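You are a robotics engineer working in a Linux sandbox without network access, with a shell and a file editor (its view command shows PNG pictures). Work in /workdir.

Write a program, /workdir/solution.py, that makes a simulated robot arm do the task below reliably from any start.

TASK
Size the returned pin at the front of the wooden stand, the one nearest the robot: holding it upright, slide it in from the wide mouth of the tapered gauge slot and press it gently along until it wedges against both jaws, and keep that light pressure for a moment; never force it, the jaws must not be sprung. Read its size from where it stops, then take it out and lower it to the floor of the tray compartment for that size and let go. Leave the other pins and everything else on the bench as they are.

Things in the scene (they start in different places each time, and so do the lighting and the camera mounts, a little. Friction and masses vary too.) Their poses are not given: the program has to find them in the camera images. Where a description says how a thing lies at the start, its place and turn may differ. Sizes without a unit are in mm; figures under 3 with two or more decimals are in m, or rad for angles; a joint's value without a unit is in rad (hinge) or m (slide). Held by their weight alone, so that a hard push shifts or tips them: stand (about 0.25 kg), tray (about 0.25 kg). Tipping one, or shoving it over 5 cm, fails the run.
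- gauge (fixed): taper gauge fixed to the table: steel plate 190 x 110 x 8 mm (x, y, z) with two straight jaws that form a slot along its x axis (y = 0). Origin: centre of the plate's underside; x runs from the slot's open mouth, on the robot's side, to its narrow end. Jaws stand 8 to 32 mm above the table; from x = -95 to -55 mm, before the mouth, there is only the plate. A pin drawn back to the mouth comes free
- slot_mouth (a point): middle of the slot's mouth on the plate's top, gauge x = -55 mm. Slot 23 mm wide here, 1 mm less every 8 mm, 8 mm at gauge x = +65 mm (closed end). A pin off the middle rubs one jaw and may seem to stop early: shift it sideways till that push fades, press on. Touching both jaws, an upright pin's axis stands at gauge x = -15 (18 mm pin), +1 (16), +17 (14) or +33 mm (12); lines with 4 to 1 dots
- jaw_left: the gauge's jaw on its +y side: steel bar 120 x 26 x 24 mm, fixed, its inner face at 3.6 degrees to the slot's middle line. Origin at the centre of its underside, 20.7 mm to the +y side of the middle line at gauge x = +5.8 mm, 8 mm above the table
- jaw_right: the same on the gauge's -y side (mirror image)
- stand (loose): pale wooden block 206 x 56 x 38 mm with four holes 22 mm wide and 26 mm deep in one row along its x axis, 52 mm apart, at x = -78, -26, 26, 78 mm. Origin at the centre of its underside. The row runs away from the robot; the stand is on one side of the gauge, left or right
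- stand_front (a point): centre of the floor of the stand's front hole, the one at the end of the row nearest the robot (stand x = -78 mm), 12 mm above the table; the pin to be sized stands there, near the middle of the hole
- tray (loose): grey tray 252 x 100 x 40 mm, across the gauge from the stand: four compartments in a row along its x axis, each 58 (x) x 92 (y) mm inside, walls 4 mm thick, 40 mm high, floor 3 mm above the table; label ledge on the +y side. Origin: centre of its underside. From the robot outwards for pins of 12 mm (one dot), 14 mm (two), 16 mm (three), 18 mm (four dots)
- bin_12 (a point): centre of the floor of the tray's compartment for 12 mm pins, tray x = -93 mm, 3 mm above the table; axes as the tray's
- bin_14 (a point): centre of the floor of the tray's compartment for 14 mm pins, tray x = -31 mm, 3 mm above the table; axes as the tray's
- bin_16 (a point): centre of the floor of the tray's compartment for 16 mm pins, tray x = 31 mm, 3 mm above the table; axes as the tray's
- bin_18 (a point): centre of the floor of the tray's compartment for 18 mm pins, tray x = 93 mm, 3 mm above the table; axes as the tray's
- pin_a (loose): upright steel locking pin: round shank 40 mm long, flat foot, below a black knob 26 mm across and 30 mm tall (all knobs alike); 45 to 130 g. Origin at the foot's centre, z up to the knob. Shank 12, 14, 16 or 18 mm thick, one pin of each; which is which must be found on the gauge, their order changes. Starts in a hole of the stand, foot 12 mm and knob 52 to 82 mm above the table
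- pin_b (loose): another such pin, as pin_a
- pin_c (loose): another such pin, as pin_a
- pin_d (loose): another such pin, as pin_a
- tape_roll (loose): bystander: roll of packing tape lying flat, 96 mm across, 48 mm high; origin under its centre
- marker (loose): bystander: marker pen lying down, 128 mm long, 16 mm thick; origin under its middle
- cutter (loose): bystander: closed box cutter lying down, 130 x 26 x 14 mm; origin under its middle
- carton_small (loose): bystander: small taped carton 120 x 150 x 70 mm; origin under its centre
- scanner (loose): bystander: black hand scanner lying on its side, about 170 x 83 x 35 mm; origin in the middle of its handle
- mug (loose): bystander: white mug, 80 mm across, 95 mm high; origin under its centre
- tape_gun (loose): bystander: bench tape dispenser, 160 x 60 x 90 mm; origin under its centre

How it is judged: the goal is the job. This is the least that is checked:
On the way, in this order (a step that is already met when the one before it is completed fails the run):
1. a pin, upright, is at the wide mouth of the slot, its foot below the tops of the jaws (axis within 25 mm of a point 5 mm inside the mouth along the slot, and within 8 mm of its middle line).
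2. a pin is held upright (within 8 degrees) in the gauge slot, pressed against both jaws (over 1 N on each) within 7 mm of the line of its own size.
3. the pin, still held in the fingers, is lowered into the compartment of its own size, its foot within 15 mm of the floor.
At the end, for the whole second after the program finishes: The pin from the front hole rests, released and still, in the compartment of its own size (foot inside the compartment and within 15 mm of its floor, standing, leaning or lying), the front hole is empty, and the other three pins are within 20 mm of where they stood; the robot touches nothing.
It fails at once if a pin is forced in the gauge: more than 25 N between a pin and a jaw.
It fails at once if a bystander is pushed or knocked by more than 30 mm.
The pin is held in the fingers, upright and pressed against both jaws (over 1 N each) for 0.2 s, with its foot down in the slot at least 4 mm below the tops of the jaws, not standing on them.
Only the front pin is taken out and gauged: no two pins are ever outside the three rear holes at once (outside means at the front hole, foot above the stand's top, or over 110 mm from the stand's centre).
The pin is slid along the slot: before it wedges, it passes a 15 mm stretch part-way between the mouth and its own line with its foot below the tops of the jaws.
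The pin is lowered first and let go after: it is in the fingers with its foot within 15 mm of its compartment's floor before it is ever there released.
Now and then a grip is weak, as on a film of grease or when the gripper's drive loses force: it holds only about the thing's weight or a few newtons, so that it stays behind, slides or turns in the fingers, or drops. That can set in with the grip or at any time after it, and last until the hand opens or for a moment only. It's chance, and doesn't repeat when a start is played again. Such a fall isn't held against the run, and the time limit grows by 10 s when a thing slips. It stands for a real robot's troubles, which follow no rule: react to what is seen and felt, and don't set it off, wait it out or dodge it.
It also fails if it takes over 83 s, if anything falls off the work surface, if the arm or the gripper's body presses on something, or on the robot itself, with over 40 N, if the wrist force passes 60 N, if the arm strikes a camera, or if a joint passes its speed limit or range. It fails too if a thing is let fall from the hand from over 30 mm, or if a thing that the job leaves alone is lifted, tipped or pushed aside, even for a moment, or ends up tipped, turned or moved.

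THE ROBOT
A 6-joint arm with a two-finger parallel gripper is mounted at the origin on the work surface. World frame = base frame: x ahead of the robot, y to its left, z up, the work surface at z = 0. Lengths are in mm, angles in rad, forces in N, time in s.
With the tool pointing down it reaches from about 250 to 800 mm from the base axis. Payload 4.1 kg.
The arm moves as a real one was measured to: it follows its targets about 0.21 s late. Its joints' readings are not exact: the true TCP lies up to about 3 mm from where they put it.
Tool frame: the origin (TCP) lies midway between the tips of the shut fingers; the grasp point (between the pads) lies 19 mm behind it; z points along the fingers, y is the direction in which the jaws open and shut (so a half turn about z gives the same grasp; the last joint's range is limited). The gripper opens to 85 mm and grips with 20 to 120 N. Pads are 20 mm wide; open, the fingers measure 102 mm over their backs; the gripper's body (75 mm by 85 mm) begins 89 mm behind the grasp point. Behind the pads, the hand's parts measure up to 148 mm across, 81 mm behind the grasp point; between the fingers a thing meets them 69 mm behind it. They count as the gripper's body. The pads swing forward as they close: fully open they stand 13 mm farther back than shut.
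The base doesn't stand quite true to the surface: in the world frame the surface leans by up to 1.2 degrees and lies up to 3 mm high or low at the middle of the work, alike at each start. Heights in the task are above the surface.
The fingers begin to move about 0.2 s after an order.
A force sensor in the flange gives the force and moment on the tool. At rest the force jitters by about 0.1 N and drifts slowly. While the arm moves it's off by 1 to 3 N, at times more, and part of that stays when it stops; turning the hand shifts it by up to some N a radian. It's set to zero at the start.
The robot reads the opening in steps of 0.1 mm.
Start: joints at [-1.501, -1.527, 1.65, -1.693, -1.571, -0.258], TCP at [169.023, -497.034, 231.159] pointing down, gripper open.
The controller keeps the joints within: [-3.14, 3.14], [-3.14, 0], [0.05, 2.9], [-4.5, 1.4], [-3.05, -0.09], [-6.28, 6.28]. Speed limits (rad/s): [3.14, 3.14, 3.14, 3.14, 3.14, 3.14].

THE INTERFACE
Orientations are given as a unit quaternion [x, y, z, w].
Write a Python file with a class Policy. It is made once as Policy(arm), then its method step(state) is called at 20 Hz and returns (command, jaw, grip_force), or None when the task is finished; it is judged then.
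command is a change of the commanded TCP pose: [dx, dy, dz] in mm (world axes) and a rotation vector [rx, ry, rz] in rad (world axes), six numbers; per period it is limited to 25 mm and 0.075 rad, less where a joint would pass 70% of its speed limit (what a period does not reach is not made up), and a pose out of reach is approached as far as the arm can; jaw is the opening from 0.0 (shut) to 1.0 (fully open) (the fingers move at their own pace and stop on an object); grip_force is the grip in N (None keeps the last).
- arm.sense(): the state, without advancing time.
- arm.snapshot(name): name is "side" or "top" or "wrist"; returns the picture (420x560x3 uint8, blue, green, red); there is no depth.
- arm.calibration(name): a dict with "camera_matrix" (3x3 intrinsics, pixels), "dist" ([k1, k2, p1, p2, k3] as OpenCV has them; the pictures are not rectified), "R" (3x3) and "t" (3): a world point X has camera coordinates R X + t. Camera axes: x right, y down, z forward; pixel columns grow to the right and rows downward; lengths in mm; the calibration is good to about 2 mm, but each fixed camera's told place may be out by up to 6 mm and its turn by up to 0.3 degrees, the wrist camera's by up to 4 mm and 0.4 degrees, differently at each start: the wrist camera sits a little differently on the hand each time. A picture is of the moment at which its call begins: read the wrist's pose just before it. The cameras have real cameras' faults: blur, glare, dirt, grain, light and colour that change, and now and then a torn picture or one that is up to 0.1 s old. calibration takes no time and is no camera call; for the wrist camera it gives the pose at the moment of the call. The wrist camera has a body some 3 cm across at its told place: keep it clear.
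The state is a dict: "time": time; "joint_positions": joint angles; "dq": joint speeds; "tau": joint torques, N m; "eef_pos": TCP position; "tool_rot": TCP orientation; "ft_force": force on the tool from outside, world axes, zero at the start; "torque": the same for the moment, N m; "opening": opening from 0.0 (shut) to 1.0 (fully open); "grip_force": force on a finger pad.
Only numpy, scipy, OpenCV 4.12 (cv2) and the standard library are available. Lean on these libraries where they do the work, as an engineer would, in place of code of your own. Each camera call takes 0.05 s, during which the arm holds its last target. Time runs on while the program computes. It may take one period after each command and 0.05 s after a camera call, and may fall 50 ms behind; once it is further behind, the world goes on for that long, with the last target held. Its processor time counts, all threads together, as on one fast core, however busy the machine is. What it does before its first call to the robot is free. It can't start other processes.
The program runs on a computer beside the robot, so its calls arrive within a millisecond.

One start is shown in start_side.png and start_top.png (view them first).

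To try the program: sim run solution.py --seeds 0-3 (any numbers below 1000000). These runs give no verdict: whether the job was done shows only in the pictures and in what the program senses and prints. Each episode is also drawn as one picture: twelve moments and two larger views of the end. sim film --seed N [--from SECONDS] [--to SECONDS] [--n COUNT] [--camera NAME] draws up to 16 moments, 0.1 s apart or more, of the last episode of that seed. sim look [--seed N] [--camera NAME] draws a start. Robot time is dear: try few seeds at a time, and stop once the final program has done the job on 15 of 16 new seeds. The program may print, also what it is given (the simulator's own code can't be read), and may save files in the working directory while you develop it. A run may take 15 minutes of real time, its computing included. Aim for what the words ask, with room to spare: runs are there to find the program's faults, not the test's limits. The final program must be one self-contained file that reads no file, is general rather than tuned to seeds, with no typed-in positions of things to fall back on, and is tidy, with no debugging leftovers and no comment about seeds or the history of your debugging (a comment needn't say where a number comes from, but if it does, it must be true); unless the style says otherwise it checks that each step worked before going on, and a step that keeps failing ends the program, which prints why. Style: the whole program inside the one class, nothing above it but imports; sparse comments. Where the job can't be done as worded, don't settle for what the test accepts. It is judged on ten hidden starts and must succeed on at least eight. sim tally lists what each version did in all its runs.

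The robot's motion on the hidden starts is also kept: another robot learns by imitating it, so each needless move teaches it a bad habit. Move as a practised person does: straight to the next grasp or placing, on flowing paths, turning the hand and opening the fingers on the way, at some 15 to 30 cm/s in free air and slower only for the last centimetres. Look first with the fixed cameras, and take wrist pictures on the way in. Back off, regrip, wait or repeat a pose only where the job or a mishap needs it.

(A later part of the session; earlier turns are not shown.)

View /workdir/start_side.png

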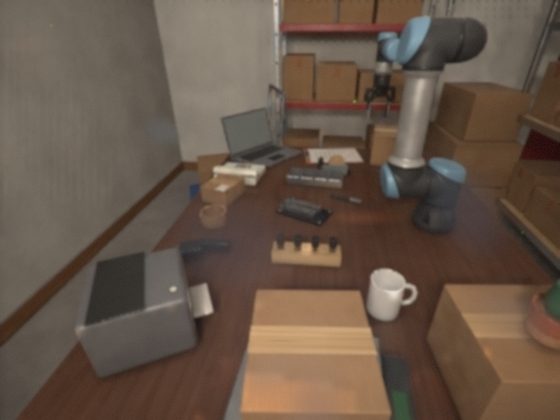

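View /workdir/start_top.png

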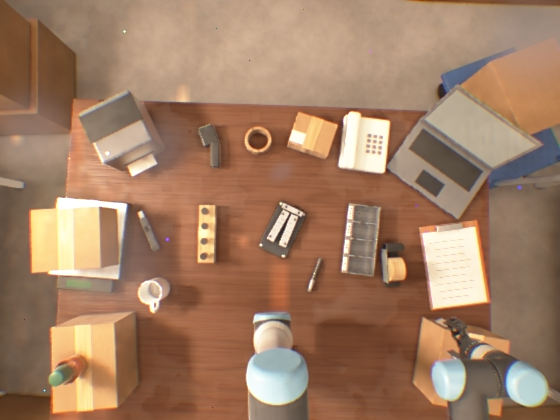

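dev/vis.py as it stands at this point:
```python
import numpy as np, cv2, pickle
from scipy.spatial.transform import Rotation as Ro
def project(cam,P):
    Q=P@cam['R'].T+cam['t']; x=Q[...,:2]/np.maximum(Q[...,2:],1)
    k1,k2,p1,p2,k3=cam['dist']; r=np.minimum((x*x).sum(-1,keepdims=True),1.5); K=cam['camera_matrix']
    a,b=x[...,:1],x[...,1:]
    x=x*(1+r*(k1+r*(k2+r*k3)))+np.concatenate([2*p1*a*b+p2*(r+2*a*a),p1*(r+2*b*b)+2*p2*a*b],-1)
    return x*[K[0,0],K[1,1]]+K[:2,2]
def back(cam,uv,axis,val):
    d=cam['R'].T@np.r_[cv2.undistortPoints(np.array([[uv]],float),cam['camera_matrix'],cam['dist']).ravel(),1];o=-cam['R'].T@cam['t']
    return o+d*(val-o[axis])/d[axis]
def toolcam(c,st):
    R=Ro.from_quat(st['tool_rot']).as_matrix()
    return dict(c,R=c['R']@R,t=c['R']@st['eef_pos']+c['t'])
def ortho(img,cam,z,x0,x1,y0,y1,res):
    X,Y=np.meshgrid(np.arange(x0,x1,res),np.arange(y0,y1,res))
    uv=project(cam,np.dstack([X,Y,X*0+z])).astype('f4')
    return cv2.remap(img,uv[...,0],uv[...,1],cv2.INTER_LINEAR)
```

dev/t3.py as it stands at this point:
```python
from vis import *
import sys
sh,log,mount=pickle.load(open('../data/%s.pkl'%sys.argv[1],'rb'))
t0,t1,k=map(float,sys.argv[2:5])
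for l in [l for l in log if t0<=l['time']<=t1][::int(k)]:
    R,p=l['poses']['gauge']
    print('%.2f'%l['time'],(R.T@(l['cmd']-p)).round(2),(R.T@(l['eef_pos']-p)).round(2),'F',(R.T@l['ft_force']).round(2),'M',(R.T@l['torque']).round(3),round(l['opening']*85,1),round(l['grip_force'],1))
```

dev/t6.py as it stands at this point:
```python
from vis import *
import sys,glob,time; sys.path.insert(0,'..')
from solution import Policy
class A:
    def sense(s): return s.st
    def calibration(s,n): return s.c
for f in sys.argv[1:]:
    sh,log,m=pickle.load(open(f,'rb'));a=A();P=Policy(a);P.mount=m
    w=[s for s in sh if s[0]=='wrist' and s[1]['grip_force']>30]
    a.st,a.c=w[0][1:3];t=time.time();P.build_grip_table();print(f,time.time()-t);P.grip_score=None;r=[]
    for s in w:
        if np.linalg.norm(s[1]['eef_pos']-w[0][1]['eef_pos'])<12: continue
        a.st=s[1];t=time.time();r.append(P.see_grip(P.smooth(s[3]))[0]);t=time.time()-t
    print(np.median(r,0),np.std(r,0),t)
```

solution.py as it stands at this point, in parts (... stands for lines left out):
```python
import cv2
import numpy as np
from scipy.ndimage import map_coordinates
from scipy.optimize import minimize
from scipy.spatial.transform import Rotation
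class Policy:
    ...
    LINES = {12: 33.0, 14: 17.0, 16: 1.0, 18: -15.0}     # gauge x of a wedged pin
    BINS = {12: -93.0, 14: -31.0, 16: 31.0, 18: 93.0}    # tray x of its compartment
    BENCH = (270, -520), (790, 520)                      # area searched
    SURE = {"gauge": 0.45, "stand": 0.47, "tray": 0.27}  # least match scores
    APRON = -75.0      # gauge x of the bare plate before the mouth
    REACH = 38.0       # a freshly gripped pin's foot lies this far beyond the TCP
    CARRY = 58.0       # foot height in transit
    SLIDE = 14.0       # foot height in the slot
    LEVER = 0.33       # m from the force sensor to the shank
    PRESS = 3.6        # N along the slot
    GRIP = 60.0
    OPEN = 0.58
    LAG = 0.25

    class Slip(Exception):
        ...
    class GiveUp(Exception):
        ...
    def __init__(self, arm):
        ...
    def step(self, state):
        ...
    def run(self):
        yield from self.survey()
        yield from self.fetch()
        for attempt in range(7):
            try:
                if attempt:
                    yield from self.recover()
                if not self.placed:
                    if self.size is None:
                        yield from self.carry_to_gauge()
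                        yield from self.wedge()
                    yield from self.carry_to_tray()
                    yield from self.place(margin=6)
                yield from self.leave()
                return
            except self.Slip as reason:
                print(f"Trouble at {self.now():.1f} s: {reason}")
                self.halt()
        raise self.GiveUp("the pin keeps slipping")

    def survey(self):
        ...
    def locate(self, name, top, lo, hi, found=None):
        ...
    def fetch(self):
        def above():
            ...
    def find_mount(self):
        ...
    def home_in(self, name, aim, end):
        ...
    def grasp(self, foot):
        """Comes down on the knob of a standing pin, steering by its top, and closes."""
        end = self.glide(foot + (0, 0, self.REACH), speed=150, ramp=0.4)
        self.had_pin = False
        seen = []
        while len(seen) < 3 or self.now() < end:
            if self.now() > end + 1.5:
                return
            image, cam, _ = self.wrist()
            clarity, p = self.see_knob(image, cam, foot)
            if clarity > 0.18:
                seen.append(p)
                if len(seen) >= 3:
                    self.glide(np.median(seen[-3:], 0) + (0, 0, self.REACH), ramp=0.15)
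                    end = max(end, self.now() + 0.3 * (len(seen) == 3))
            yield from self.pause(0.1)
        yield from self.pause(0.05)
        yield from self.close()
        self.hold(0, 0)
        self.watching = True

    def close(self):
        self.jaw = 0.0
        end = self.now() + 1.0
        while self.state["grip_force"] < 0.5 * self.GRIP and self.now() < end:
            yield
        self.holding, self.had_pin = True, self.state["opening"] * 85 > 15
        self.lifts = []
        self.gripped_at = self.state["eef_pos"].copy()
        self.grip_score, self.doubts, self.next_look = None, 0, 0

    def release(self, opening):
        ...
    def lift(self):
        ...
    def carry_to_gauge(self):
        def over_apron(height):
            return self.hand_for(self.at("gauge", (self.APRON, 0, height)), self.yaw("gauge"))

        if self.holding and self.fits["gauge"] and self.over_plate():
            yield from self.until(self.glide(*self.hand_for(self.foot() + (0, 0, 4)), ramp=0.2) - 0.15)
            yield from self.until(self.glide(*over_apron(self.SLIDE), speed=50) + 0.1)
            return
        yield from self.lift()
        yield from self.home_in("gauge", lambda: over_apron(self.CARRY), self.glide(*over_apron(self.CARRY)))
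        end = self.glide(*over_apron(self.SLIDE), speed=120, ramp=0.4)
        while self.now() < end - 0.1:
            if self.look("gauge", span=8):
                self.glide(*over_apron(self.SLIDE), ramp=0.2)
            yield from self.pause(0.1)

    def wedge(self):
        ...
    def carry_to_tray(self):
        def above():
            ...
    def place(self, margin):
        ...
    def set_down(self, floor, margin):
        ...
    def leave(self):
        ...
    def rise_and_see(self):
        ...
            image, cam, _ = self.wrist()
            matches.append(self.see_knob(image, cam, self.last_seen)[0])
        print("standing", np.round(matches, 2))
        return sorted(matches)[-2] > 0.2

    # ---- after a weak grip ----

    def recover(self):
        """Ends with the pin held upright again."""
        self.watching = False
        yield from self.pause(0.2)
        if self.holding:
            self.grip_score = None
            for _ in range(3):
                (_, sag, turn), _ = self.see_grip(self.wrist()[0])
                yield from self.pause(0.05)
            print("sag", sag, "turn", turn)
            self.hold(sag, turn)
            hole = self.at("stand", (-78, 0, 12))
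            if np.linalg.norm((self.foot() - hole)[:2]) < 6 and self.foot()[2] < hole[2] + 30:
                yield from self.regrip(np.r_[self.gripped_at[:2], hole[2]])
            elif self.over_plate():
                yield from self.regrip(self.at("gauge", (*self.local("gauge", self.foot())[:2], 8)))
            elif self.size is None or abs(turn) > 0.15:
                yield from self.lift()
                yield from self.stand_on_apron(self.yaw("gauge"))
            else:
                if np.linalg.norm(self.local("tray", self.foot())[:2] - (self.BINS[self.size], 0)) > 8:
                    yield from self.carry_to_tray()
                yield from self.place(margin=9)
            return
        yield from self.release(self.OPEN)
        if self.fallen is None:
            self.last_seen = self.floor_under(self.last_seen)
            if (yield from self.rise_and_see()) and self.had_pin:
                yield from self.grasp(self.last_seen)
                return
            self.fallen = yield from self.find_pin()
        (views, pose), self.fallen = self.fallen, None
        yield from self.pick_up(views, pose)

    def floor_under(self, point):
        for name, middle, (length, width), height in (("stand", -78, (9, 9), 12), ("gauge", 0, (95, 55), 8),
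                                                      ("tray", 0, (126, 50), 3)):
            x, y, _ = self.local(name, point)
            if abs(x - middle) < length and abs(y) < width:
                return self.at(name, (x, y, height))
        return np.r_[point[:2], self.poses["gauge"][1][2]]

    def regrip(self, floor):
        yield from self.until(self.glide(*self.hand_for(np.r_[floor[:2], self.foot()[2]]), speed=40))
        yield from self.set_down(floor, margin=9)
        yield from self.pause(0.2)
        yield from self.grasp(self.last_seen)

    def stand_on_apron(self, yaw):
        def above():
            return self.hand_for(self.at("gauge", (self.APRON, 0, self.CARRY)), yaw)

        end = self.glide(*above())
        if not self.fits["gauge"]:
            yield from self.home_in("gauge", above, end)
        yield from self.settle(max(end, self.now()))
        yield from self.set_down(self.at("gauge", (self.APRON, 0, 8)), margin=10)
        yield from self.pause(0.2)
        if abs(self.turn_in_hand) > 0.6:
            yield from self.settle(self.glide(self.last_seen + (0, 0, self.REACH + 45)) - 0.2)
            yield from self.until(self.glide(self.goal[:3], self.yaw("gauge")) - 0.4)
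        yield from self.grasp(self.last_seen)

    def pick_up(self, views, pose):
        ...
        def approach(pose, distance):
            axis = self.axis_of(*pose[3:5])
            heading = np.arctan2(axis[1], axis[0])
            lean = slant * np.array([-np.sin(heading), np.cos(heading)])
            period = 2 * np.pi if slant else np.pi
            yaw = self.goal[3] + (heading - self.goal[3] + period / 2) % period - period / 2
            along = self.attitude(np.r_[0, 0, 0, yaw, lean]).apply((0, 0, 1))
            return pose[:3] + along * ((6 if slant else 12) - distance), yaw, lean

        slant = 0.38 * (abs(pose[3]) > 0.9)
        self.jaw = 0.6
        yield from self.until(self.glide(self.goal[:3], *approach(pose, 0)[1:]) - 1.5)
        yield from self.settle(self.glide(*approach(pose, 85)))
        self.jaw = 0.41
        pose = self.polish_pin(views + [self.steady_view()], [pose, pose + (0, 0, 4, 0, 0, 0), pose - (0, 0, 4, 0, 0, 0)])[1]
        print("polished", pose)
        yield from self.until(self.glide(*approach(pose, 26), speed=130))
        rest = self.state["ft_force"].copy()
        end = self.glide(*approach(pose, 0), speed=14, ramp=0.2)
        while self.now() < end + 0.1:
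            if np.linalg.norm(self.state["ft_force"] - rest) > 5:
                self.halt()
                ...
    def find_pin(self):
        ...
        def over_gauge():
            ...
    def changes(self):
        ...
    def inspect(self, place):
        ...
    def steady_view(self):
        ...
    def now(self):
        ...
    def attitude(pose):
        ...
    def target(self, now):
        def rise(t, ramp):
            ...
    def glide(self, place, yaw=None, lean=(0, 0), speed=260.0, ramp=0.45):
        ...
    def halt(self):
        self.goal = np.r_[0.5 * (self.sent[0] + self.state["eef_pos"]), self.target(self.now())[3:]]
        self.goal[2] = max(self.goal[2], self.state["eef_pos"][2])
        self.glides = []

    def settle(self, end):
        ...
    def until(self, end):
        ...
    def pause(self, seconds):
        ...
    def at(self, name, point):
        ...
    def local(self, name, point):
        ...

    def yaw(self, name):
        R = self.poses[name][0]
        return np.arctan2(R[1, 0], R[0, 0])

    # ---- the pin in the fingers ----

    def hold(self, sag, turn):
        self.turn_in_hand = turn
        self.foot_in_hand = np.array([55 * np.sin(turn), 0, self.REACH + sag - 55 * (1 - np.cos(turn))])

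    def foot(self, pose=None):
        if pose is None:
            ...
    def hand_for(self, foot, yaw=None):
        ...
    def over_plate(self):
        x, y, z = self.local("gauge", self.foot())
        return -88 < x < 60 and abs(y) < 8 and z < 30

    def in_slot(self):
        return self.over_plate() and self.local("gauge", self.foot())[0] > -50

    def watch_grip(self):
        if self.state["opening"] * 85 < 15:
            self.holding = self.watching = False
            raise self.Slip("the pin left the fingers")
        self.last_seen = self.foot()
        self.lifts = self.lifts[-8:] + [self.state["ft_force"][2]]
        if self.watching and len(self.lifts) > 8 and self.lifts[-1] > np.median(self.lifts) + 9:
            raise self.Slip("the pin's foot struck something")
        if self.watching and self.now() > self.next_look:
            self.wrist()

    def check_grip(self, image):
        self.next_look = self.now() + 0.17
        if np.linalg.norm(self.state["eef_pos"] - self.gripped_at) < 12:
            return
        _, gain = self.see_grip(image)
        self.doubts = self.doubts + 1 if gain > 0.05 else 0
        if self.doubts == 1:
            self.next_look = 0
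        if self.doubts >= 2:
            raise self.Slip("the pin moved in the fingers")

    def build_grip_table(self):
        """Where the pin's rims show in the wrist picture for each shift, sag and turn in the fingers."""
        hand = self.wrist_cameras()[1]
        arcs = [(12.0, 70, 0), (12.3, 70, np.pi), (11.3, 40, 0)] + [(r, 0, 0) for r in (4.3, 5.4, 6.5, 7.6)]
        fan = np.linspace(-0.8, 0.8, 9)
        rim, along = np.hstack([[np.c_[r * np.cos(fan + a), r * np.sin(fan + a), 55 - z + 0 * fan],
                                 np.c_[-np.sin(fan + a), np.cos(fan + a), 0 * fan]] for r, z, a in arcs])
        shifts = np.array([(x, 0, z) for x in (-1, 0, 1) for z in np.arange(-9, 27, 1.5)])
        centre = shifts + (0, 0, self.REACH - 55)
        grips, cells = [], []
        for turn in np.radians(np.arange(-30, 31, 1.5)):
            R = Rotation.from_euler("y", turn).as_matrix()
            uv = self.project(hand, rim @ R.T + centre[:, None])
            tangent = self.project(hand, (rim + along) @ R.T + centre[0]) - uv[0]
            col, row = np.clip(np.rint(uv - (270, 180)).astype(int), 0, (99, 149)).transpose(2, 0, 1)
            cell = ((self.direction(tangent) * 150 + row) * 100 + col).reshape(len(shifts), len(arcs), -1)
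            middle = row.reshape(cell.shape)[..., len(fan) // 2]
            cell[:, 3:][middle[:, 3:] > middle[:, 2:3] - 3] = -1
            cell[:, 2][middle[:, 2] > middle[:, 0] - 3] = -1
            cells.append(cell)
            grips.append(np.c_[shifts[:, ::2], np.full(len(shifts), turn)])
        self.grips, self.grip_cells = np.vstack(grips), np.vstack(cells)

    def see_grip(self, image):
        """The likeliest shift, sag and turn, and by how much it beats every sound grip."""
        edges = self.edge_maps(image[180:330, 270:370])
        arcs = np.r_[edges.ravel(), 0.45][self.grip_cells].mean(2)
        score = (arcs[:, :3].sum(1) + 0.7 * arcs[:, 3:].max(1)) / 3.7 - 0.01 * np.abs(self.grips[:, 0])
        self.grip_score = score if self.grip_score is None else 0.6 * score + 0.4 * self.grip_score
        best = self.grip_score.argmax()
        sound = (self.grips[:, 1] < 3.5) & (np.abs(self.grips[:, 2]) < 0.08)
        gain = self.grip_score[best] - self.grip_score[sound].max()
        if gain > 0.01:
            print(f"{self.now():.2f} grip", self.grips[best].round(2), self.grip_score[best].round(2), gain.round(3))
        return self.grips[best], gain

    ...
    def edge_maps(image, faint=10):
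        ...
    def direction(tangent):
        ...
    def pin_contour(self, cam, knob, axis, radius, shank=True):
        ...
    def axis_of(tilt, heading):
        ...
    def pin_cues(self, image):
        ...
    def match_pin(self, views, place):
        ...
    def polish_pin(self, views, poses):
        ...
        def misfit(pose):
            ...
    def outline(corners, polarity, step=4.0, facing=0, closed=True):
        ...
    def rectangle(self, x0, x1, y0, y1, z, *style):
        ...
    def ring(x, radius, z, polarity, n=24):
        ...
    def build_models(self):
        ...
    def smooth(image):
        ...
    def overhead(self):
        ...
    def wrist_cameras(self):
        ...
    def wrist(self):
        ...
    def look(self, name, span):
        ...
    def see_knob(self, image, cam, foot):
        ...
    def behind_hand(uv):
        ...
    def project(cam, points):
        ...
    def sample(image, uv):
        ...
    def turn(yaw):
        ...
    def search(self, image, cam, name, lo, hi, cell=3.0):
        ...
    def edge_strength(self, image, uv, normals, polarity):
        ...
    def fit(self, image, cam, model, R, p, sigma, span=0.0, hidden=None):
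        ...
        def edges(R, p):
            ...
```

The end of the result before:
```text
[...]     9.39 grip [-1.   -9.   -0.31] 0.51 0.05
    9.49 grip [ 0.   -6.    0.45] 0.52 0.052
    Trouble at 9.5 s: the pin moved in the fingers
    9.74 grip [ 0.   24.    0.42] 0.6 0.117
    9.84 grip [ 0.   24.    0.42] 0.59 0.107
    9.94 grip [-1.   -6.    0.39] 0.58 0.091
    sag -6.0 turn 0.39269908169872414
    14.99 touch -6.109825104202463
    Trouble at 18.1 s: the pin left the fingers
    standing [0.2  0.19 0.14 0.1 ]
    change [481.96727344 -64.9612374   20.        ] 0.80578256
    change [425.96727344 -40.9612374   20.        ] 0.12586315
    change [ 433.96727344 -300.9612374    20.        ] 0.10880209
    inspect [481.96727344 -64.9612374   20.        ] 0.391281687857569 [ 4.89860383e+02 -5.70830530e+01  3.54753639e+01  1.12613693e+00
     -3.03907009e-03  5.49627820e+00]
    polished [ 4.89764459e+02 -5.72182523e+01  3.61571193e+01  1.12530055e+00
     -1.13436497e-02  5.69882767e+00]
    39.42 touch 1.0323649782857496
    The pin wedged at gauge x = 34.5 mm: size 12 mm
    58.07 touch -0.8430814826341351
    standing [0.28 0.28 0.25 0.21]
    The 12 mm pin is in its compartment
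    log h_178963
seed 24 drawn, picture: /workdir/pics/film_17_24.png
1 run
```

```bash
cd /workdir/dev; python3 t3.py j_179208 5.2 10.4 1 | cut -c1-150; python3 t3.py i_178397 7.4 10.6 2| cut -c1-150;  python3 -c "
from vis import *
for f,t0,t1,o in (('j_179208',5.6,8.3,'a'),('h_178963',3.6,10,'b')):
  sh,log,m=pickle.load(open('../data/%s.pkl'%f,'rb'))
  ims=[]
  for s in sh:
    if s[0]=='wrist' and t0<s[1]['time']<t1:
      i=cv2.resize(cv2.imdecode(s[3],1)[180:330,260:380],None,fx=2,fy=2,interpolation=cv2.INTER_CUBIC);cv2.putText(i,'%.2f o%.1f'%(s[1]['time'],s[1]['opening']*85),(2,16),0,.6,(0,255,0),2);ims.append(i)
  ims+=[ims[0]*0]*(-len(ims)%8)
  cv2.imwrite('../pics/%s.png'%o,np.vstack([np.hstack(ims[i:i+8]) for i in range(0,len(ims),8)]))"
```

View /workdir/pics/a.png

View /workdir/pics/b.png

```text
5.24 [-31.94 304.95  77.41] [-32.01 304.99  59.99] F [ 0.26  1.22 -1.75] M [ 0.013 -0.011 -0.038] 22.1 59.0
5.29 [-31.94 304.95  89.11] [-32.09 305.01  61.75] F [ 0.02  0.25 -2.52] M [ 0.031 -0.044 -0.023] 22.1 59.0
5.39 [-31.96 304.8   92.82] [-31.97 304.95  68.06] F [ 0.16  0.46 -1.02] M [ 0.013 -0.044 -0.041] 22.1 59.0
5.44 [-32.1  303.82  94.98] [-31.99 304.97  71.89] F [-0.71  1.31 -2.2 ] M [ 0.015 -0.046 -0.031] 22.1 59.0
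5.49 [-32.44 301.38  95.87] [-31.92 304.94  76.72] F [-0.72  1.22 -0.62] M [ 0.012 -0.026 -0.046] 22.1 59.0
5.54 [-33.96 290.61  96.  ] [-31.82 304.87  81.62] F [-0.09  1.44  0.24] M [ 0.036 -0.014 -0.053] 22.1 59.0
5.64 [-35.17 282.07  96.  ] [-31.83 303.7   89.19] F [ 0.03  1.98 -0.72] M [ 0.065 -0.022 -0.074] 22.1 59.0
5.69 [-36.64 271.64  96.  ] [-32.13 302.12  91.47] F [-0.39  1.82 -0.8 ] M [ 0.174 -0.023 -0.05 ] 22.1 59.0
5.74 [-38.32 259.75  96.  ] [-32.61 298.6   93.08] F [-0.1   1.91 -0.56] M [ 0.163 -0.035 -0.023] 22.1 59.0
5.79 [-41.68 235.99  96.  ] [-33.42 293.33  94.06] F [ 0.44  1.64 -1.52] M [ 0.144 -0.038 -0.026] 22.1 59.0
5.89 [-43.75 221.28  96.  ] [-35.29 278.78  95.2 ] F [ 0.01  1.67 -0.41] M [ 0.021 -0.032 -0.069] 22.1 59.0
5.94 [-45.57 208.41  96.  ] [-36.34 270.69  95.54] F [-0.41  2.95 -0.97] M [ 0.259 -0.043 -0.065] 22.1 59.0
5.99 [-47.39 195.54  96.  ] [-37.66 259.99  95.72] F [-0.39  2.78 -0.5 ] M [ 0.138 -0.03  -0.071] 22.1 59.0
6.04 [-50.74 171.77  96.  ] [-39.19 247.77  95.83] F [-0.41  1.67 -0.87] M [ 0.05  -0.013 -0.078] 22.1 59.0
6.14 [-52.84 156.92  96.  ] [-42.45 223.15  95.93] F [ 0.12  0.38 -2.06] M [-0.101 -0.023 -0.021] 22.1 59.0
6.19 [-54.66 144.05  96.  ] [-44.03 212.07  95.97] F [-0.09  2.93 -0.82] M [ 0.188 -0.017 -0.081] 22.1 59.0
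6.24 [-56.48 131.18  96.  ] [-45.71 199.41  95.99] F [-0.05  2.1  -0.63] M [ 0.064  0.003 -0.04 ] 22.1 59.0
6.29 [-65.7  109.86  96.16] [-53.05 188.24  96.23] F [-0.67  1.63 -0.71] M [ 0.014 -0.017 -0.048] 22.1 59.0
6.44 [-69.15  86.11  96.15] [-58.38 152.76  96.17] F [ 0.44  1.3  -0.2 ] M [-0.08   0.002 -0.04 ] 22.1 59.0
6.49 [-72.63  62.63  96.02] [-59.74 144.46  96.06] F [ 0.92  3.46 -0.24] M [ 0.267 -0.012 -0.067] 22.1 59.0
6.59 [-75.33  44.16  96.  ] [-63.02 120.17  96.06] F [ 0.23  0.25 -1.62] M [-0.042 -0.018 -0.054] 22.1 59.0
6.64 [-78.61  22.55  95.83] [-65.03 107.27  95.93] F [-0.07  1.99 -0.68] M [ 0.156 -0.006 -0.061] 22.1 59.0
6.74 [-79.51  14.55  95.82] [-68.91  78.78  95.87] F [-1.87  1.01 -1.11] M [-0.12  -0.02  -0.101] 22.1 59.0
6.79 [-79.58   4.34  94.21] [-71.05  65.62  95.  ] F [ 0.64  1.85 -0.01] M [ 0.06   0.019 -0.025] 22.1 59.0
6.89 [-78.54   1.88  92.96] [-74.79  40.79  94.92] F [ 0.45  0.88 -0.84] M [-0.181  0.006 -0.049] 22.1 58.9
6.94 [-76.31  -0.12  87.37] [-76.41  30.93  94.59] F [-0.31  1.23 -1.02] M [-0.054  0.041 -0.066] 22.1 59.0
7.04 [-75.57  -0.36  83.03] [-77.85  15.78  93.95] F [ 0.33 -0.86 -0.32] M [-0.135  0.046 -0.02 ] 25.6 3.8
7.09 [-75.33   0.08  72.11] [-78.17  11.26  93.26] F [-0.03  1.23  0.42] M [-0.076  0.071 -0.054] 21.4 64.7
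7.19 [-75.25   0.12  66.5 ] [-77.29   4.99  89.28] F [-0.31  1.64 -0.53] M [-0.025  0.003 -0.06 ] 21.4 63.8
7.24 [-75.21   0.35  58.66] [-76.91   3.59  87.52] F [ 0.35  1.39 -0.45] M [-0.013 -0.034 -0.05 ] 21.4 63.8
7.34 [-75.1    0.29  55.69] [-76.07   1.69  78.81] F [ 0.38  0.72 -1.39] M [ 0.011  0.001 -0.004] 21.4 63.8
7.39 [-74.97   0.2   52.83] [-75.82   1.2   74.71] F [-0.51  1.59  0.27] M [ 0.016 -0.015 -0.07 ] 21.4 63.8
7.49 [-74.92   0.16  52.37] [-75.48   0.73  65.65] F [-0.25 -0.18 -1.09] M [-0.015  0.005  0.   ] 21.4 63.8
7.54 [-74.89   0.14  52.2 ] [-75.36   0.61  62.11] F [-0.39  1.54 -1.03] M [ 0.025 -0.027 -0.05 ] 21.4 63.8
7.59 [-74.64   0.14  52.09] [-75.21   0.46  59.18] F [ 0.62  1.24 -1.7 ] M [ 0.018 -0.006 -0.039] 21.4 63.8
7.64 [-73.13   0.15  52.  ] [-75.19   0.42  56.84] F [0.09 1.67 1.45] M [ 0.112  0.079 -0.039] 21.4 64.3
7.74 [-73.36  -0.26  55.96] [-73.6   -0.68  55.96] F [-6.25  9.93 49.88] M [ 2.82   2.026 -0.12 ] 21.4 69.4
7.79 [-73.36  -0.26  55.96] [-72.96  -0.93  55.78] F [-5.94 13.73 53.45] M [ 4.194  2.082 -0.084] 21.4 69.7
7.84 [-73.36  -0.26  55.96] [-72.64  -1.11  55.59] F [-4.15  8.   43.23] M [ 2.079  1.552 -0.119] 21.4 69.5
7.89 [-73.36  -0.26  55.96] [-72.67  -1.02  55.75] F [-3.56  5.34 30.8 ] M [ 1.211  1.357 -0.094] 21.4 68.6
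7.94 [-73.36  -0.26  55.96] [-72.82  -0.99  55.89] F [-2.15  2.38 20.65] M [ 0.413  1.026 -0.041] 21.4 67.5
8.04 [-73.36  -0.26  55.96] [-73.07  -0.91  56.09] F [-1.51  0.05 10.08] M [-0.375  0.661 -0.044] 21.4 66.5
8.14 [-73.36  -0.26  55.96] [-73.18  -0.83  56.21] F [-1.34 -0.89  6.19] M [-0.691  0.505 -0.036] 21.4 66.0
8.24 [-73.36  -0.26  55.96] [-73.18  -0.81  56.23] F [-1.07 -1.5   4.66] M [-0.891  0.407 -0.054] 21.4 65.9
8.29 [-73.39  -0.26  55.97] [-73.2   -0.84  56.28] F [-1.13 -1.82  4.24] M [-0.92   0.388 -0.036] 21.4 65.8
8.34 [-73.44  -0.28  55.98] [-73.19  -0.85  56.29] F [-1.13 -1.75  3.79] M [-0.959  0.366 -0.05 ] 21.4 65.8
8.39 [-73.55  -0.31  56.  ] [-73.2   -0.84  56.28] F [-1.17 -1.65  3.76] M [-0.914  0.354 -0.035] 21.4 65.8
8.44 [-73.7   -0.36  56.02] [-73.25  -0.85  56.27] F [-1.08 -1.61  3.62] M [-0.944  0.338 -0.032] 21.4 65.8
8.49 [-73.9   -0.42  56.06] [-73.26  -0.85  56.28] F [-0.89 -1.58  3.67] M [-0.889  0.321 -0.052] 21.4 65.8
8.54 [-74.15  -0.5   56.11] [-73.31  -0.81  56.28] F [-0.57 -1.66  3.39] M [-0.9    0.342 -0.026] 21.4 65.8
8.59 [-74.41  -0.58  56.16] [-73.4   -0.82  56.27] F [-1.04 -1.79  3.5 ] M [-0.861  0.366 -0.026] 21.4 65.8
8.64 [-74.67  -0.66  56.21] [-73.53  -0.89  56.3 ] F [-1.72 -1.76  2.97] M [-0.795  0.381 -0.058] 21.4 65.8
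8.69 [-74.89  -0.73  56.25] [-73.72  -0.82  56.25] F [-1.38 -0.37  3.12] M [-0.55   0.421 -0.059] 21.4 65.8
8.74 [-75.05  -0.78  56.28] [-73.96  -0.8   56.26] F [-1.15 -0.18  3.18] M [-0.549  0.457 -0.053] 21.4 65.7
8.79 [-75.17  -0.82  56.31] [-74.18  -0.86  56.25] F [-1.33 -0.86  2.43] M [-0.461  0.483 -0.038] 21.4 65.7
8.84 [-75.24  -0.84  56.32] [-74.44  -0.85  56.26] F [-2.03 -0.08  2.5 ] M [-0.36   0.508 -0.047] 21.4 65.7
8.89 [-75.27  -0.85  56.33] [-74.63  -0.89  56.32] F [-1.66  0.31  2.04] M [-0.276  0.523 -0.066] 21.4 65.7
8.94 [-75.28  -0.85  56.33] [-74.84  -0.94  56.33] F [-1.18  0.98  2.18] M [-0.144  0.511 -0.064] 21.4 65.7
8.99 [-75.28  -0.85  56.33] [-74.97  -0.93  56.33] F [-1.38  0.79  2.67] M [-0.092  0.569 -0.056] 21.4 65.7
9.04 [-75.28  -0.85  56.33] [-75.02  -1.02  56.43] F [-1.59  0.72  3.52] M [-0.071  0.562 -0.042] 21.4 65.7
9.09 [-75.28  -0.85  56.33] [-75.17  -0.99  56.4 ] F [-1.63  0.78  3.53] M [-0.041  0.577 -0.062] 21.4 65.7
9.14 [-75.28  -0.85  56.33] [-75.19  -0.99  56.41] F [-1.87  0.95  3.58] M [-0.023  0.601 -0.062] 21.4 65.7
9.19 [-75.28  -0.85  56.33] [-75.21  -1.06  56.47] F [-1.52  1.38  2.99] M [ 0.019  0.584 -0.062] 21.4 65.8
9.24 [-75.28  -0.85  56.33] [-75.24  -0.99  56.43] F [-1.56  1.34  3.55] M [ 0.011  0.6   -0.047] 21.4 65.8
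9.29 [-75.28  -0.85  56.33] [-75.29  -1.    56.41] F [-1.61  1.4   3.41] M [ 0.008  0.616 -0.047] 21.4 65.8
9.34 [-75.28  -0.85  56.33] [-75.27  -1.02  56.44] F [-1.59  1.1   3.45] M [ 0.021  0.635 -0.038] 21.4 65.8
9.39 [-75.28  -0.85  56.33] [-75.28  -0.99  56.41] F [-1.92  1.22  3.85] M [ 0.002  0.627 -0.046] 21.4 65.8
9.44 [-75.28  -0.85  56.33] [-75.27  -1.    56.44] F [-1.66  1.    3.83] M [ 0.009  0.635 -0.04 ] 21.4 65.8
9.49 [-75.28  -0.85  56.33] [-75.28  -1.03  56.42] F [-1.52  1.21  3.72] M [ 0.024  0.638 -0.046] 21.4 65.8
9.54 [-75.28  -0.85  56.33] [-75.27  -0.97  56.42] F [-1.88  1.18  3.64] M [ 0.021  0.629 -0.032] 21.4 65.8
9.59 [-75.28  -0.85  56.33] [-75.28  -0.98  56.42] F [-1.46  1.27  3.7 ] M [ 0.038  0.65  -0.031] 21.4 65.8
9.64 [-75.28  -0.85  56.33] [-75.3   -0.98  56.41] F [-1.67  1.12  3.73] M [ 0.033  0.641 -0.049] 21.4 65.8
9.69 [-75.28  -0.85  55.98] [-75.26  -1.04  56.47] F [-1.5   1.14  3.91] M [ 0.011  0.632 -0.032] 21.4 65.8
9.74 [-75.28  -0.85  55.63] [-75.27  -0.99  56.42] F [-1.62  1.21  3.77] M [ 0.026  0.64  -0.048] 21.4 65.8
9.79 [-75.28  -0.85  55.28] [-75.27  -1.    56.41] F [-1.86  1.47  4.44] M [ 0.09   0.656 -0.037] 21.4 65.8
9.84 [-75.29  -0.86  54.93] [-75.2   -1.02  56.37] F [-2.1   2.13  6.81] M [ 0.336  0.712 -0.044] 21.4 66.0
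9.89 [-75.28  -0.85  56.32] [-75.12  -1.08  56.32] F [-2.52  2.89 10.76] M [ 0.654  0.836 -0.023] 21.4 66.4
9.94 [-75.28  -0.85  56.32] [-74.99  -1.11  56.25] F [-3.45  4.5  15.32] M [ 1.081  0.999 -0.026] 21.4 66.8
9.99 [-75.28  -0.85  56.32] [-74.92  -1.11  56.21] F [-3.34  4.1  15.01] M [1.167 1.098 0.011] 21.4 66.8
10.04 [-75.28  -0.85  56.32] [-74.95  -1.11  56.32] F [-2.84  3.46 11.52] M [ 0.798  0.979 -0.012] 21.4 66.6
10.09 [-75.28  -0.85  56.32] [-75.05  -1.07  56.33] F [-2.45  2.65  8.54] M [ 0.539  0.856 -0.016] 21.4 66.5
10.14 [-75.28  -0.85  56.32] [-75.21  -0.91  56.17] F [-0.82  1.19 -0.5 ] M [ 0.006  0.089 -0.056] 27.3 0.0
10.19 [-75.28  -0.85  56.32] [-75.24  -0.86  56.16] F [-0.75  0.7  -0.26] M [ 0.022  0.116 -0.031] 34.7 0.0
10.24 [-75.28  -0.85  56.32] [-75.24  -0.87  56.19] F [-0.51  0.67 -0.41] M [ 0.014  0.083 -0.025] 42.2 0.0
10.29 [-75.28  -0.85  56.32] [-75.28  -0.82  56.18] F [-0.61  0.6  -0.3 ] M [ 0.032  0.097 -0.05 ] 46.5 0.0
10.34 [-75.28  -0.85  56.32] [-75.29  -0.81  56.19] F [-0.54  0.76 -0.47] M [-0.012  0.097 -0.041] 46.8 0.0
10.39 [-75.28  -0.85  56.32] [-75.28  -0.84  56.22] F [-0.78  0.81 -0.27] M [ 0.029  0.099 -0.046] 46.8 0.0
7.44 [-38.19   0.07  52.  ] [-45.46   0.1   51.96] F [-0.59  0.11  0.03] M [ 0.01  -0.021 -0.003] 22.4 59.2
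7.59 [-33.8    0.07  52.  ] [-41.35   0.09  51.95] F [-0.43 -0.05 -0.21] M [ 0.003 -0.034  0.001] 22.4 59.2
7.69 [-31.35   0.06  52.  ] [-38.67   0.07  51.95] F [ 0.03 -0.11 -0.36] M [-0.007  0.004 -0.001] 22.4 59.2
7.84 [-2.761e+01  5.000e-02  5.200e+01] [-34.44   0.08  51.95] F [-0.02  0.33 -0.16] M [-0.026 -0.005 -0.007] 22.4 59.2
7.94 [-2.58e+01  5.00e-02  5.20e+01] [-3.181e+01  5.000e-02  5.204e+01] F [-0.7  -0.67  1.14] M [ 0.024 -0.025  0.001] 30.5 0.0
8.09 [-2.610e+01 -1.000e-02  5.238e+01] [-28.04  -0.07  52.39] F [-4.55  0.91  9.89] M [ 0.141  1.647 -0.005] 22.1 59.6
8.19 [-2.610e+01 -1.000e-02  5.238e+01] [-26.54  -0.09  52.43] F [-3.63  0.03  8.57] M [-0.036  1.268 -0.007] 22.1 59.7
8.29 [-2.610e+01 -1.000e-02  5.238e+01] [-26.13  -0.11  52.46] F [-2.23  0.19  5.65] M [-0.115  0.877  0.007] 22.1 59.4
8.49 [-2.610e+01 -1.000e-02  5.238e+01] [-26.16  -0.09  52.47] F [-1.41  0.3   3.65] M [-0.149  0.577 -0.003] 22.1 59.2
8.64 [-2.610e+01 -1.000e-02  5.238e+01] [-26.06  -0.06  52.49] F [-0.14  0.    2.17] M [-0.121  0.03   0.003] 22.1 59.1
8.74 [-2.609e+01 -2.000e-02  5.239e+01] [-2.616e+01 -1.000e-02  5.237e+01] F [-0.2   0.24  1.34] M [-0.003  0.019 -0.004] 25.4 6.1
8.84 [-2.609e+01 -3.000e-02  5.241e+01] [-2.614e+01 -3.000e-02  5.237e+01] F [0.07 0.23 1.02] M [-0.007  0.043  0.003] 25.4 6.1
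8.94 [-2.608e+01 -4.000e-02  5.244e+01] [-2.615e+01  3.000e-02  5.237e+01] F [-0.24  0.18  0.92] M [-0.006  0.048 -0.003] 25.4 6.1
9.04 [-2.607e+01 -5.000e-02  5.246e+01] [-2.610e+01  2.000e-02  5.243e+01] F [-0.1   0.23  0.84] M [-0.013  0.032  0.002] 25.4 6.1
9.14 [-26.06  -0.06  52.47] [-2.614e+01 -2.000e-02  5.241e+01] F [-0.08  0.14  0.74] M [-0.003  0.015 -0.003] 25.4 6.1
9.24 [-26.06  -0.06  52.48] [-25.84  -0.16  52.77] F [-0.04  0.12  4.6 ] M [-0.051  0.138  0.005] 21.9 62.1
9.34 [-26.06  -0.06  52.48] [-25.89  -0.15  52.77] F [0.21 0.06 4.25] M [-0.064  0.122  0.017] 21.9 62.0
9.44 [-26.06  -0.06  52.48] [-25.88  -0.16  52.75] F [0.09 0.02 4.21] M [-0.067  0.116  0.012] 21.9 62.0
9.54 [-26.06  -0.06  52.48] [-25.9   -0.21  52.74] F [ 0.01 -0.01  4.  ] M [-0.074  0.117  0.015] 21.9 62.0
9.64 [-26.06  -0.06  52.48] [-25.88  -0.12  52.74] F [0.05 0.1  4.1 ] M [-0.082  0.105  0.018] 21.9 62.0
9.74 [-26.06  -0.06  52.48] [-25.85  -0.16  52.76] F [0.07 0.25 4.11] M [-0.057  0.087  0.001] 21.9 62.0
9.84 [-26.06  -0.06  52.48] [-25.88  -0.18  52.76] F [ 0.14 -0.06  4.08] M [-0.068  0.106  0.   ] 21.9 62.0
9.94 [-26.06  -0.06  52.48] [-25.9   -0.17  52.75] F [ 0.25 -0.09  4.04] M [-0.072  0.096  0.002] 21.9 62.0
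10.04 [-26.06  -0.06  52.13] [-25.88  -0.19  52.76] F [0.22 0.16 3.93] M [-0.053  0.118 -0.006] 21.9 62.0
10.14 [-26.07  -0.07  51.43] [-25.86  -0.16  52.73] F [0.05 0.17 4.98] M [-0.05   0.178  0.009] 21.9 62.1
10.24 [-26.06  -0.06  52.64] [-25.75  -0.19  52.64] F [-1.45  0.6  10.11] M [0.184 0.619 0.006] 21.9 62.5
10.34 [-26.06  -0.06  52.64] [-25.59  -0.2   52.61] F [-2.28  1.36 12.92] M [ 0.311  0.96  -0.003] 21.9 63.0
10.44 [-26.06  -0.06  52.64] [-25.77  -0.13  52.72] F [-0.99  0.54  6.41] M [0.065 0.436 0.006] 21.9 62.8
10.54 [-26.06  -0.06  52.64] [-26.05  -0.09  52.49] F [-0.2  -0.24  0.37] M [-0.007  0.006  0.003] 35.4 0.0
```

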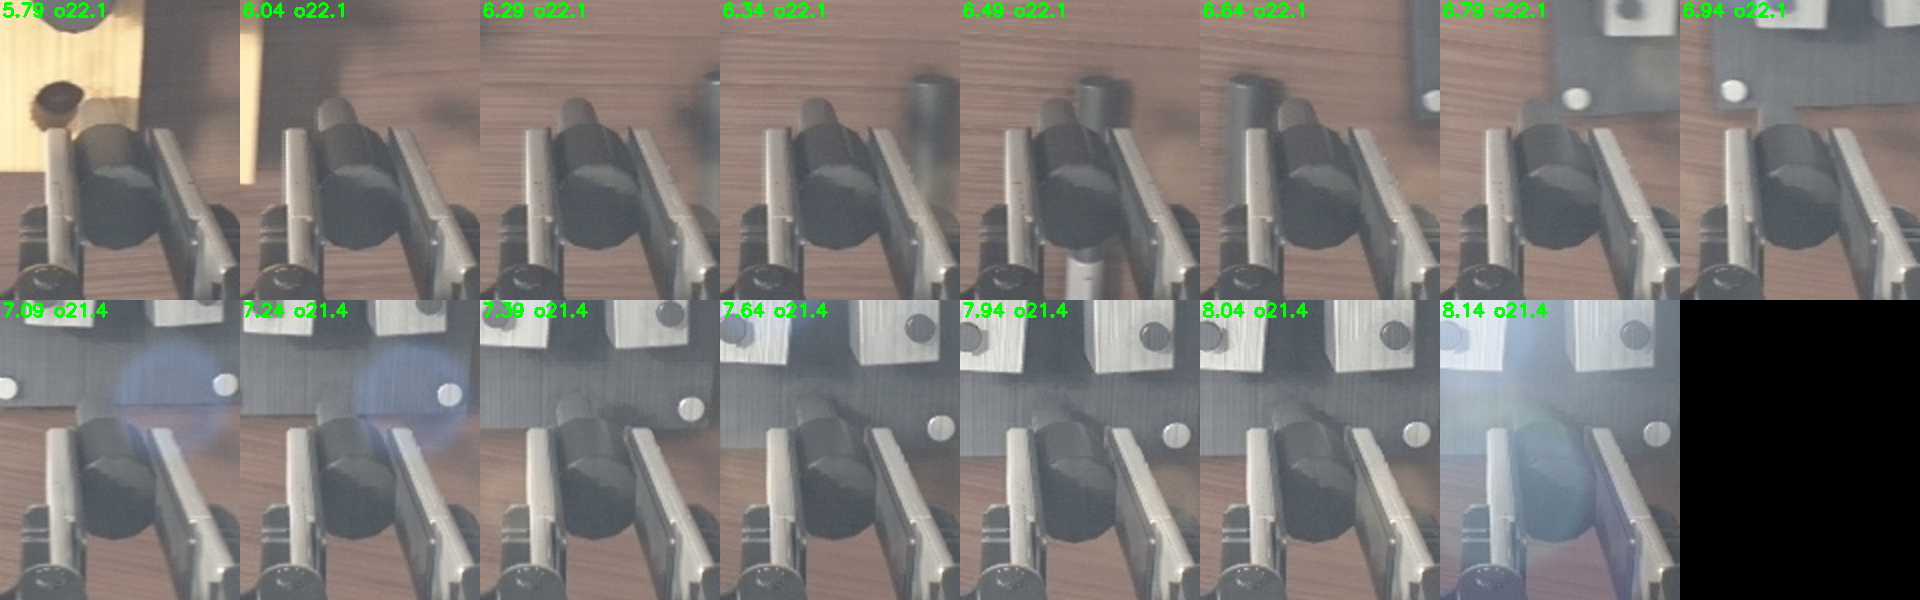

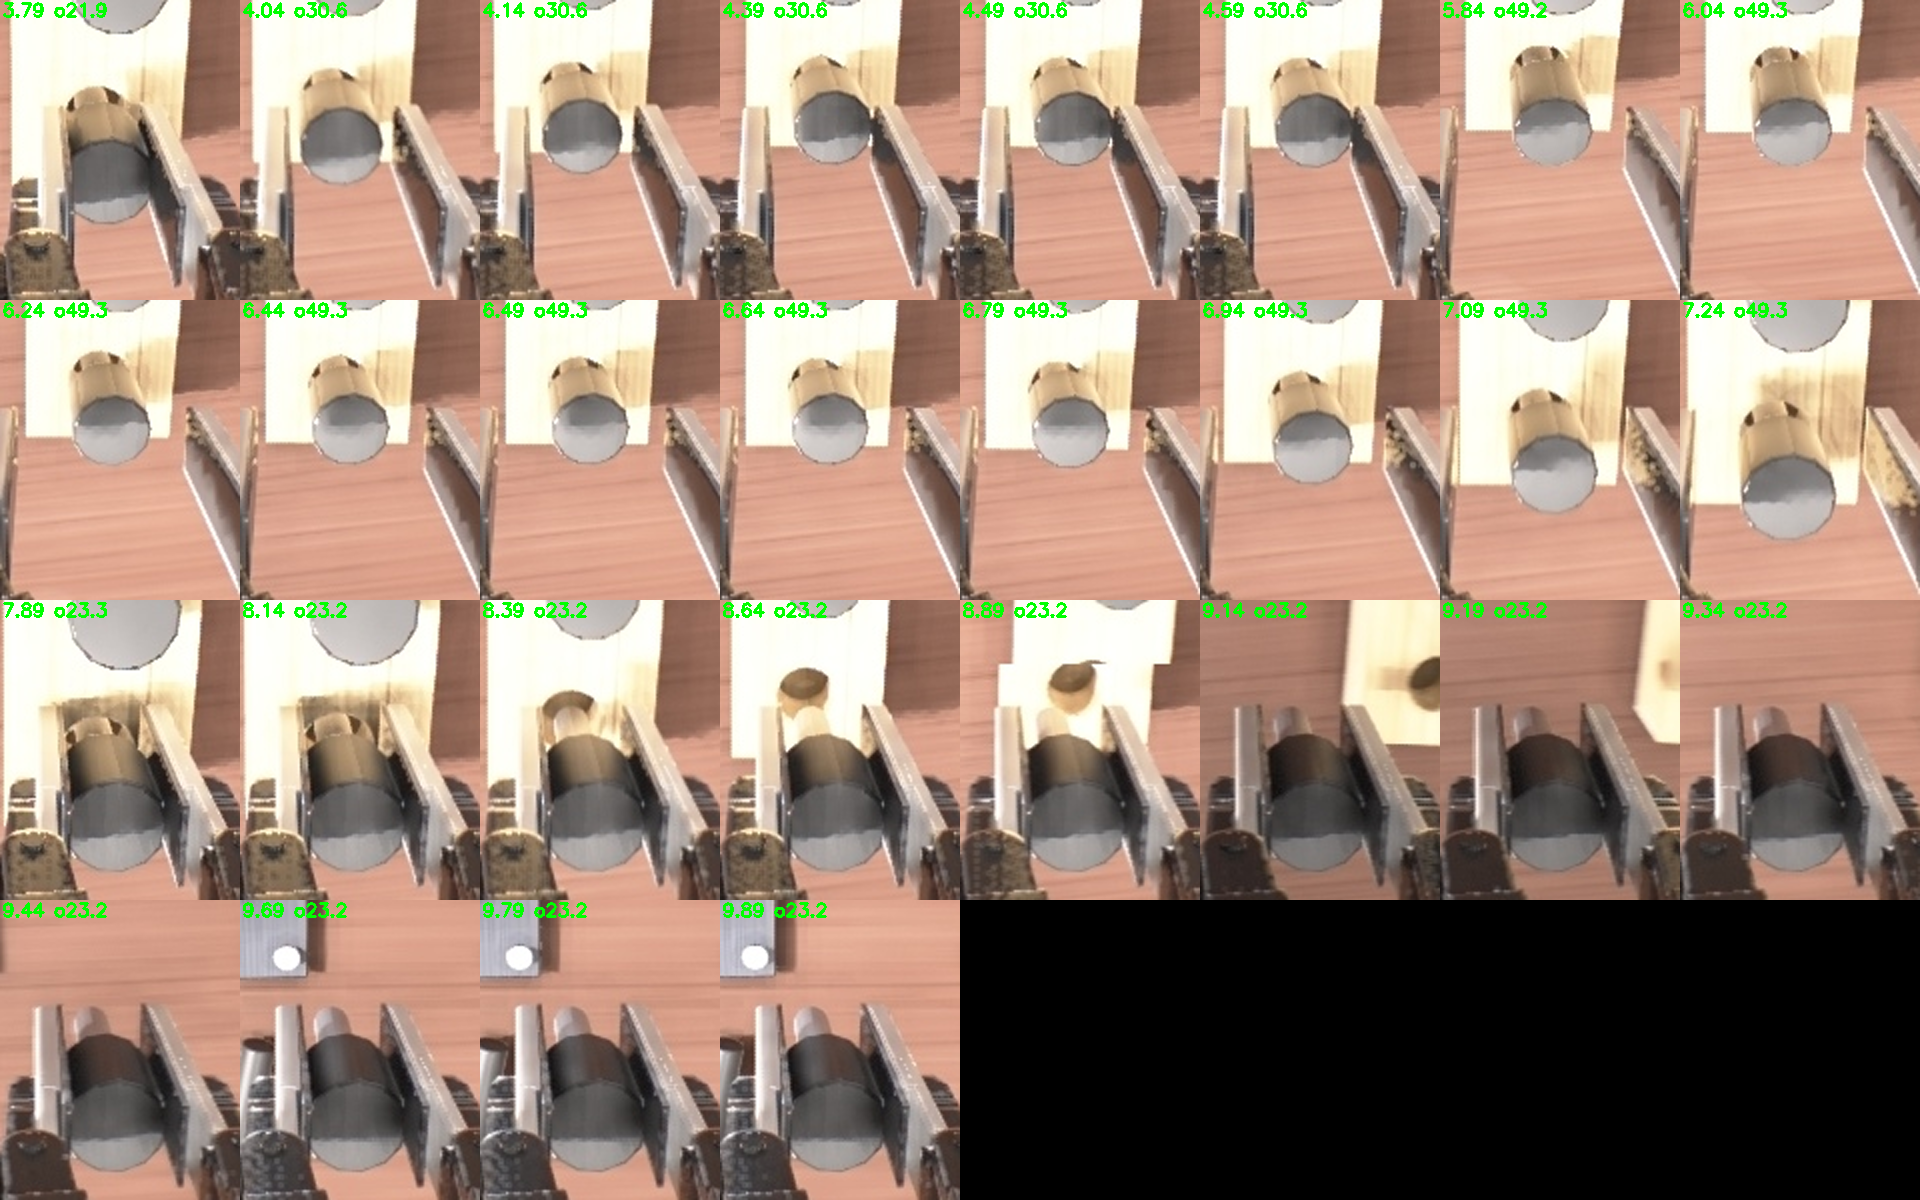

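```bash
cd /workdir; python3 - <<'E'
s=open('solution.py').read()
def between(a,b,new):
    global s
    i=s.index(a);j=s.index(b,i);s=s[:i]+new+s[j:]
def rep(a,b):
    global s
    assert a in s,a
    s=s.replace(a,b)
rep("SLIDE = 14.0","SLIDE = 18.0")
between("    def watch_grip(self):","    def check_grip(self",'''    def watch_grip(self):
        opening = self.state["opening"] * 85
        if opening < 15:
            self.holding = self.watching = False
            raise self.Slip("the pin left the fingers")
        self.last_seen = self.foot()
        self.lifts = self.lifts[-8:] + [self.state["ft_force"][2]]
        if not self.watching:
            return
        if self.state["grip_force"] < 0.5 * self.GRIP:
            raise self.Slip("the grip went weak")
        if self.now() < self.gripped_when + 0.25:
            self.gripped_width = opening
        if abs(opening - self.gripped_width) > 0.45:
            raise self.Slip("the fingers gave")
        if len(self.lifts) > 8 and self.lifts[-1] > np.median(self.lifts) + 9:
            raise self.Slip("the pin's foot struck something")
        if self.now() > self.next_look:
            self.wrist()

''')
rep('''        self.gripped_at = self.state["eef_pos"].copy()
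''','''        self.gripped_at, self.gripped_when = self.state["eef_pos"].copy(), self.now()
        self.gripped_width = self.state["opening"] * 85
''')
rep("        end = self.now() + 1.0\n","        end = self.now() + 0.8\n")
rep("self.goal[2] = max(self.goal[2], self.state[\"eef_pos\"][2])","self.goal[2] = max(self.goal[2], self.state[\"eef_pos\"][2] + 1.5)")
rep('''                self.halt()
                self.goal[:3] = self.state["eef_pos"] + (0, 0, 1.5)
''','''                self.halt()
''')
rep("for x in (-1, 0, 1) for z","for x in (-6, -4.5, -3, -2, -1, 0, 1, 2, 3, 4.5) for z")
rep("sound = (self.grips[:, 1] < 3.5) & (np.abs(self.grips[:, 2]) < 0.08)","sound = (np.abs(self.grips[:, 0]) < 2.5) & (self.grips[:, 1] < 3.5) & (np.abs(self.grips[:, 2]) < 0.08)")
rep("self.hold(0, 0)","self.hold(0, 0, 0)")
rep("def hold(self, sag, turn):","def hold(self, shift, sag, turn):")
rep("np.array([55 * np.sin(turn), 0,","np.array([shift + 55 * np.sin(turn), 0,")
between("    def recover(self):","        yield from self.release(self.OPEN)\n        if self.fallen",'''    def recover(self):
        """Ends with the pin held upright again, or set down in its compartment."""
        self.watching = False
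        yield from self.pause(0.1)
        if self.holding:
            self.grip_score = None
            for _ in range(3):
                grip, gain = self.see_grip(self.wrist()[0])
                yield from self.pause(0.05)
            print("grip", grip, gain, self.state["opening"] * 85 - self.gripped_width, self.state["grip_force"])
            in_hole = np.linalg.norm((self.state["eef_pos"] - self.gripped_at)[:2]) < 5
            if np.linalg.norm(self.state["eef_pos"] - self.gripped_at) > 8:
                self.hold(*grip[:2], grip[2] * (gain > 0.03))
            hole = self.at("stand", (-78, 0, 12))
            if in_hole and np.linalg.norm((self.gripped_at - hole)[:2]) < 8:
                yield from self.regrip(np.r_[self.gripped_at[:2], hole[2]])
            elif self.over_plate():
                yield from self.regrip(self.at("gauge", (*self.local("gauge", self.foot())[:2], 8)))
            elif self.size is None:
                yield from self.lift()
                yield from self.stand_on_apron(self.yaw("gauge"))
            else:
                if np.linalg.norm(self.local("tray", self.foot())[:2] - (self.BINS[self.size], 0)) > 10:
                    yield from self.carry_to_tray()
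                yield from self.place(margin=12)
            return
''')
rep('''            in_hole = np.linalg.norm((self.state["eef_pos"] - self.gripped_at)[:2]) < 5
''','')
rep('''            if in_hole and np.linalg.norm((self.gripped_at - hole)[:2]) < 8:
                yield from self.regrip(np.r_[self.gripped_at[:2], hole[2]])''','''            if np.linalg.norm((self.state["eef_pos"] - hole)[:2]) < 7 and self.foot()[2] < hole[2] + 28:
                yield from self.regrip(np.r_[self.gripped_at[:2], hole[2]])''')
rep("yield from self.set_down(floor, margin=9)","yield from self.set_down(floor, margin=12)")
rep("(self.APRON, 0, 8)), margin=10)","(self.APRON, 0, 8)), margin=12)")
between("    def floor_under(self","            x, y, _ =",'''    def floor_under(self, point):
        hole = self.at("stand", (-78, 0, 12))
        if np.linalg.norm((point - hole)[:2]) < 40:
            return hole
        for name, length, width, height in (("gauge", 95, 55, 8), ("tray", 126, 50, 3)):
''')
rep("abs(x - middle) < length","abs(x) < length")
rep("and abs(y) < 8 and z < 30","and abs(y) < 8 and z < 34")
rep("self.hand_for(self.foot() + (0, 0, 4)), ramp=0.2) - 0.15","self.hand_for(self.foot() + (0, 0, 5)), ramp=0.2) - 0.15")
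open('solution.py','w').write(s)
E
cd dev; python3 - <<'E'
from vis import *
import glob
for f in sorted(glob.glob('../data/[abe-j]_*.pkl')):
    sh,log,m=pickle.load(open(f,'rb'));seq=[]
    for l in log:
        if l['grip_force']>30:
            o=round(l['opening']*85,1)
            if not seq or seq[-1][1]!=o: seq.append((round(l['time'],1),o))
    print(f[8:],' '.join('%s:%s'%a for a in seq))
sh,log,m=pickle.load(open('../data/h_178963.pkl','rb'))
for l in log:
    if abs(l['ft_force'][2])>17: print(round(l['time'],2),l['eef_pos'].round(1),l['ft_force'].round(1),round(l['opening']*85,1))
E
sed -i 's/P.smooth(s\[3\])/P.smooth(cv2.imdecode(s[3],1) if s[3].ndim<3 else s[3])/' t6.py; python3 t6.py ../data/[ab]_*
```

```text
a_177456.pkl 4.6:22.0 5.4:21.9
a_179332.pkl 4.4:21.9
b_176384.pkl 3.5:22.6 3.7:22.5
b_177062.pkl 3.6:22.1
b_180555.pkl 7.1:22.6
b_180590.pkl 3.5:22.4
e_176904.pkl 4.9:22.3 20.3:18.1 20.4:18.0 33.8:22.5
f_176987.pkl 5.4:22.4 32.3:21.5 45.5:22.6
g_177767.pkl 3.7:22.1 27.7:22.5 27.7:21.4 60.5:22.3 60.6:21.0 74.6:22.3
h_178963.pkl 3.5:21.9 7.8:23.3 8.0:23.2 33.1:22.1 33.1:20.6 44.5:22.7 44.8:22.6
i_178397.pkl 3.4:22.4 8.1:22.1 9.2:21.9 12.0:22.7 15.9:22.6
j_179208.pkl 5.0:22.1 7.1:21.4 11.6:22.7 11.8:22.6 22.1:20.9
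17.49 [466.2 -63.9  45.8] [-10.6  23.   23.1] 11.3
17.54 [466.1 -63.6  45.9] [-18.4  22.1  32. ] 4.1
32.82 [489.9 -57.3  35.8] [ 2.5 -2.2 18.7] 34.8
33.07 [490.  -57.8  37.4] [-0.1 -4.4 18.1] 22.1
33.12 [489.6 -57.8  37.8] [-7.  -6.  17.3] 20.6
33.17 [489.1 -57.7  38. ] [-10.3  -6.4  18.3] 20.6
33.22 [488.7 -57.7  38.2] [-13.2  -5.6  17.7] 20.6
../data/a_177456.pkl 0.04650235176086426
[ 1.         -3.         -0.02617994] [0.40786224 0.95404819 0.01492812] 0.00520777702331543
../data/a_179332.pkl 0.04649853706359863
[ 0.  -1.5  0. ] [0.412471   0.6187065  0.01657329] 0.005344867706298828
../data/b_176384.pkl 0.04028892517089844
[ 1.         -1.5        -0.02617994] [0.46229733 0.69344599 0.0153699 ] 0.005244016647338867
../data/b_177062.pkl 0.042337656021118164
[0.         0.         0.05235988] [0.43631775 0.89889061 0.02140471] 0.005623579025268555
../data/b_180555.pkl 0.04347729682922363
[ 1.  -1.5  0. ] [0.52246716 1.29745559 0.01016346] 0.0052106380462646484
../data/b_180590.pkl 0.03867816925048828
[0.         0.         0.02617994] [0.38316368 0.7825353  0.01769934] 0.004930257797241211
```

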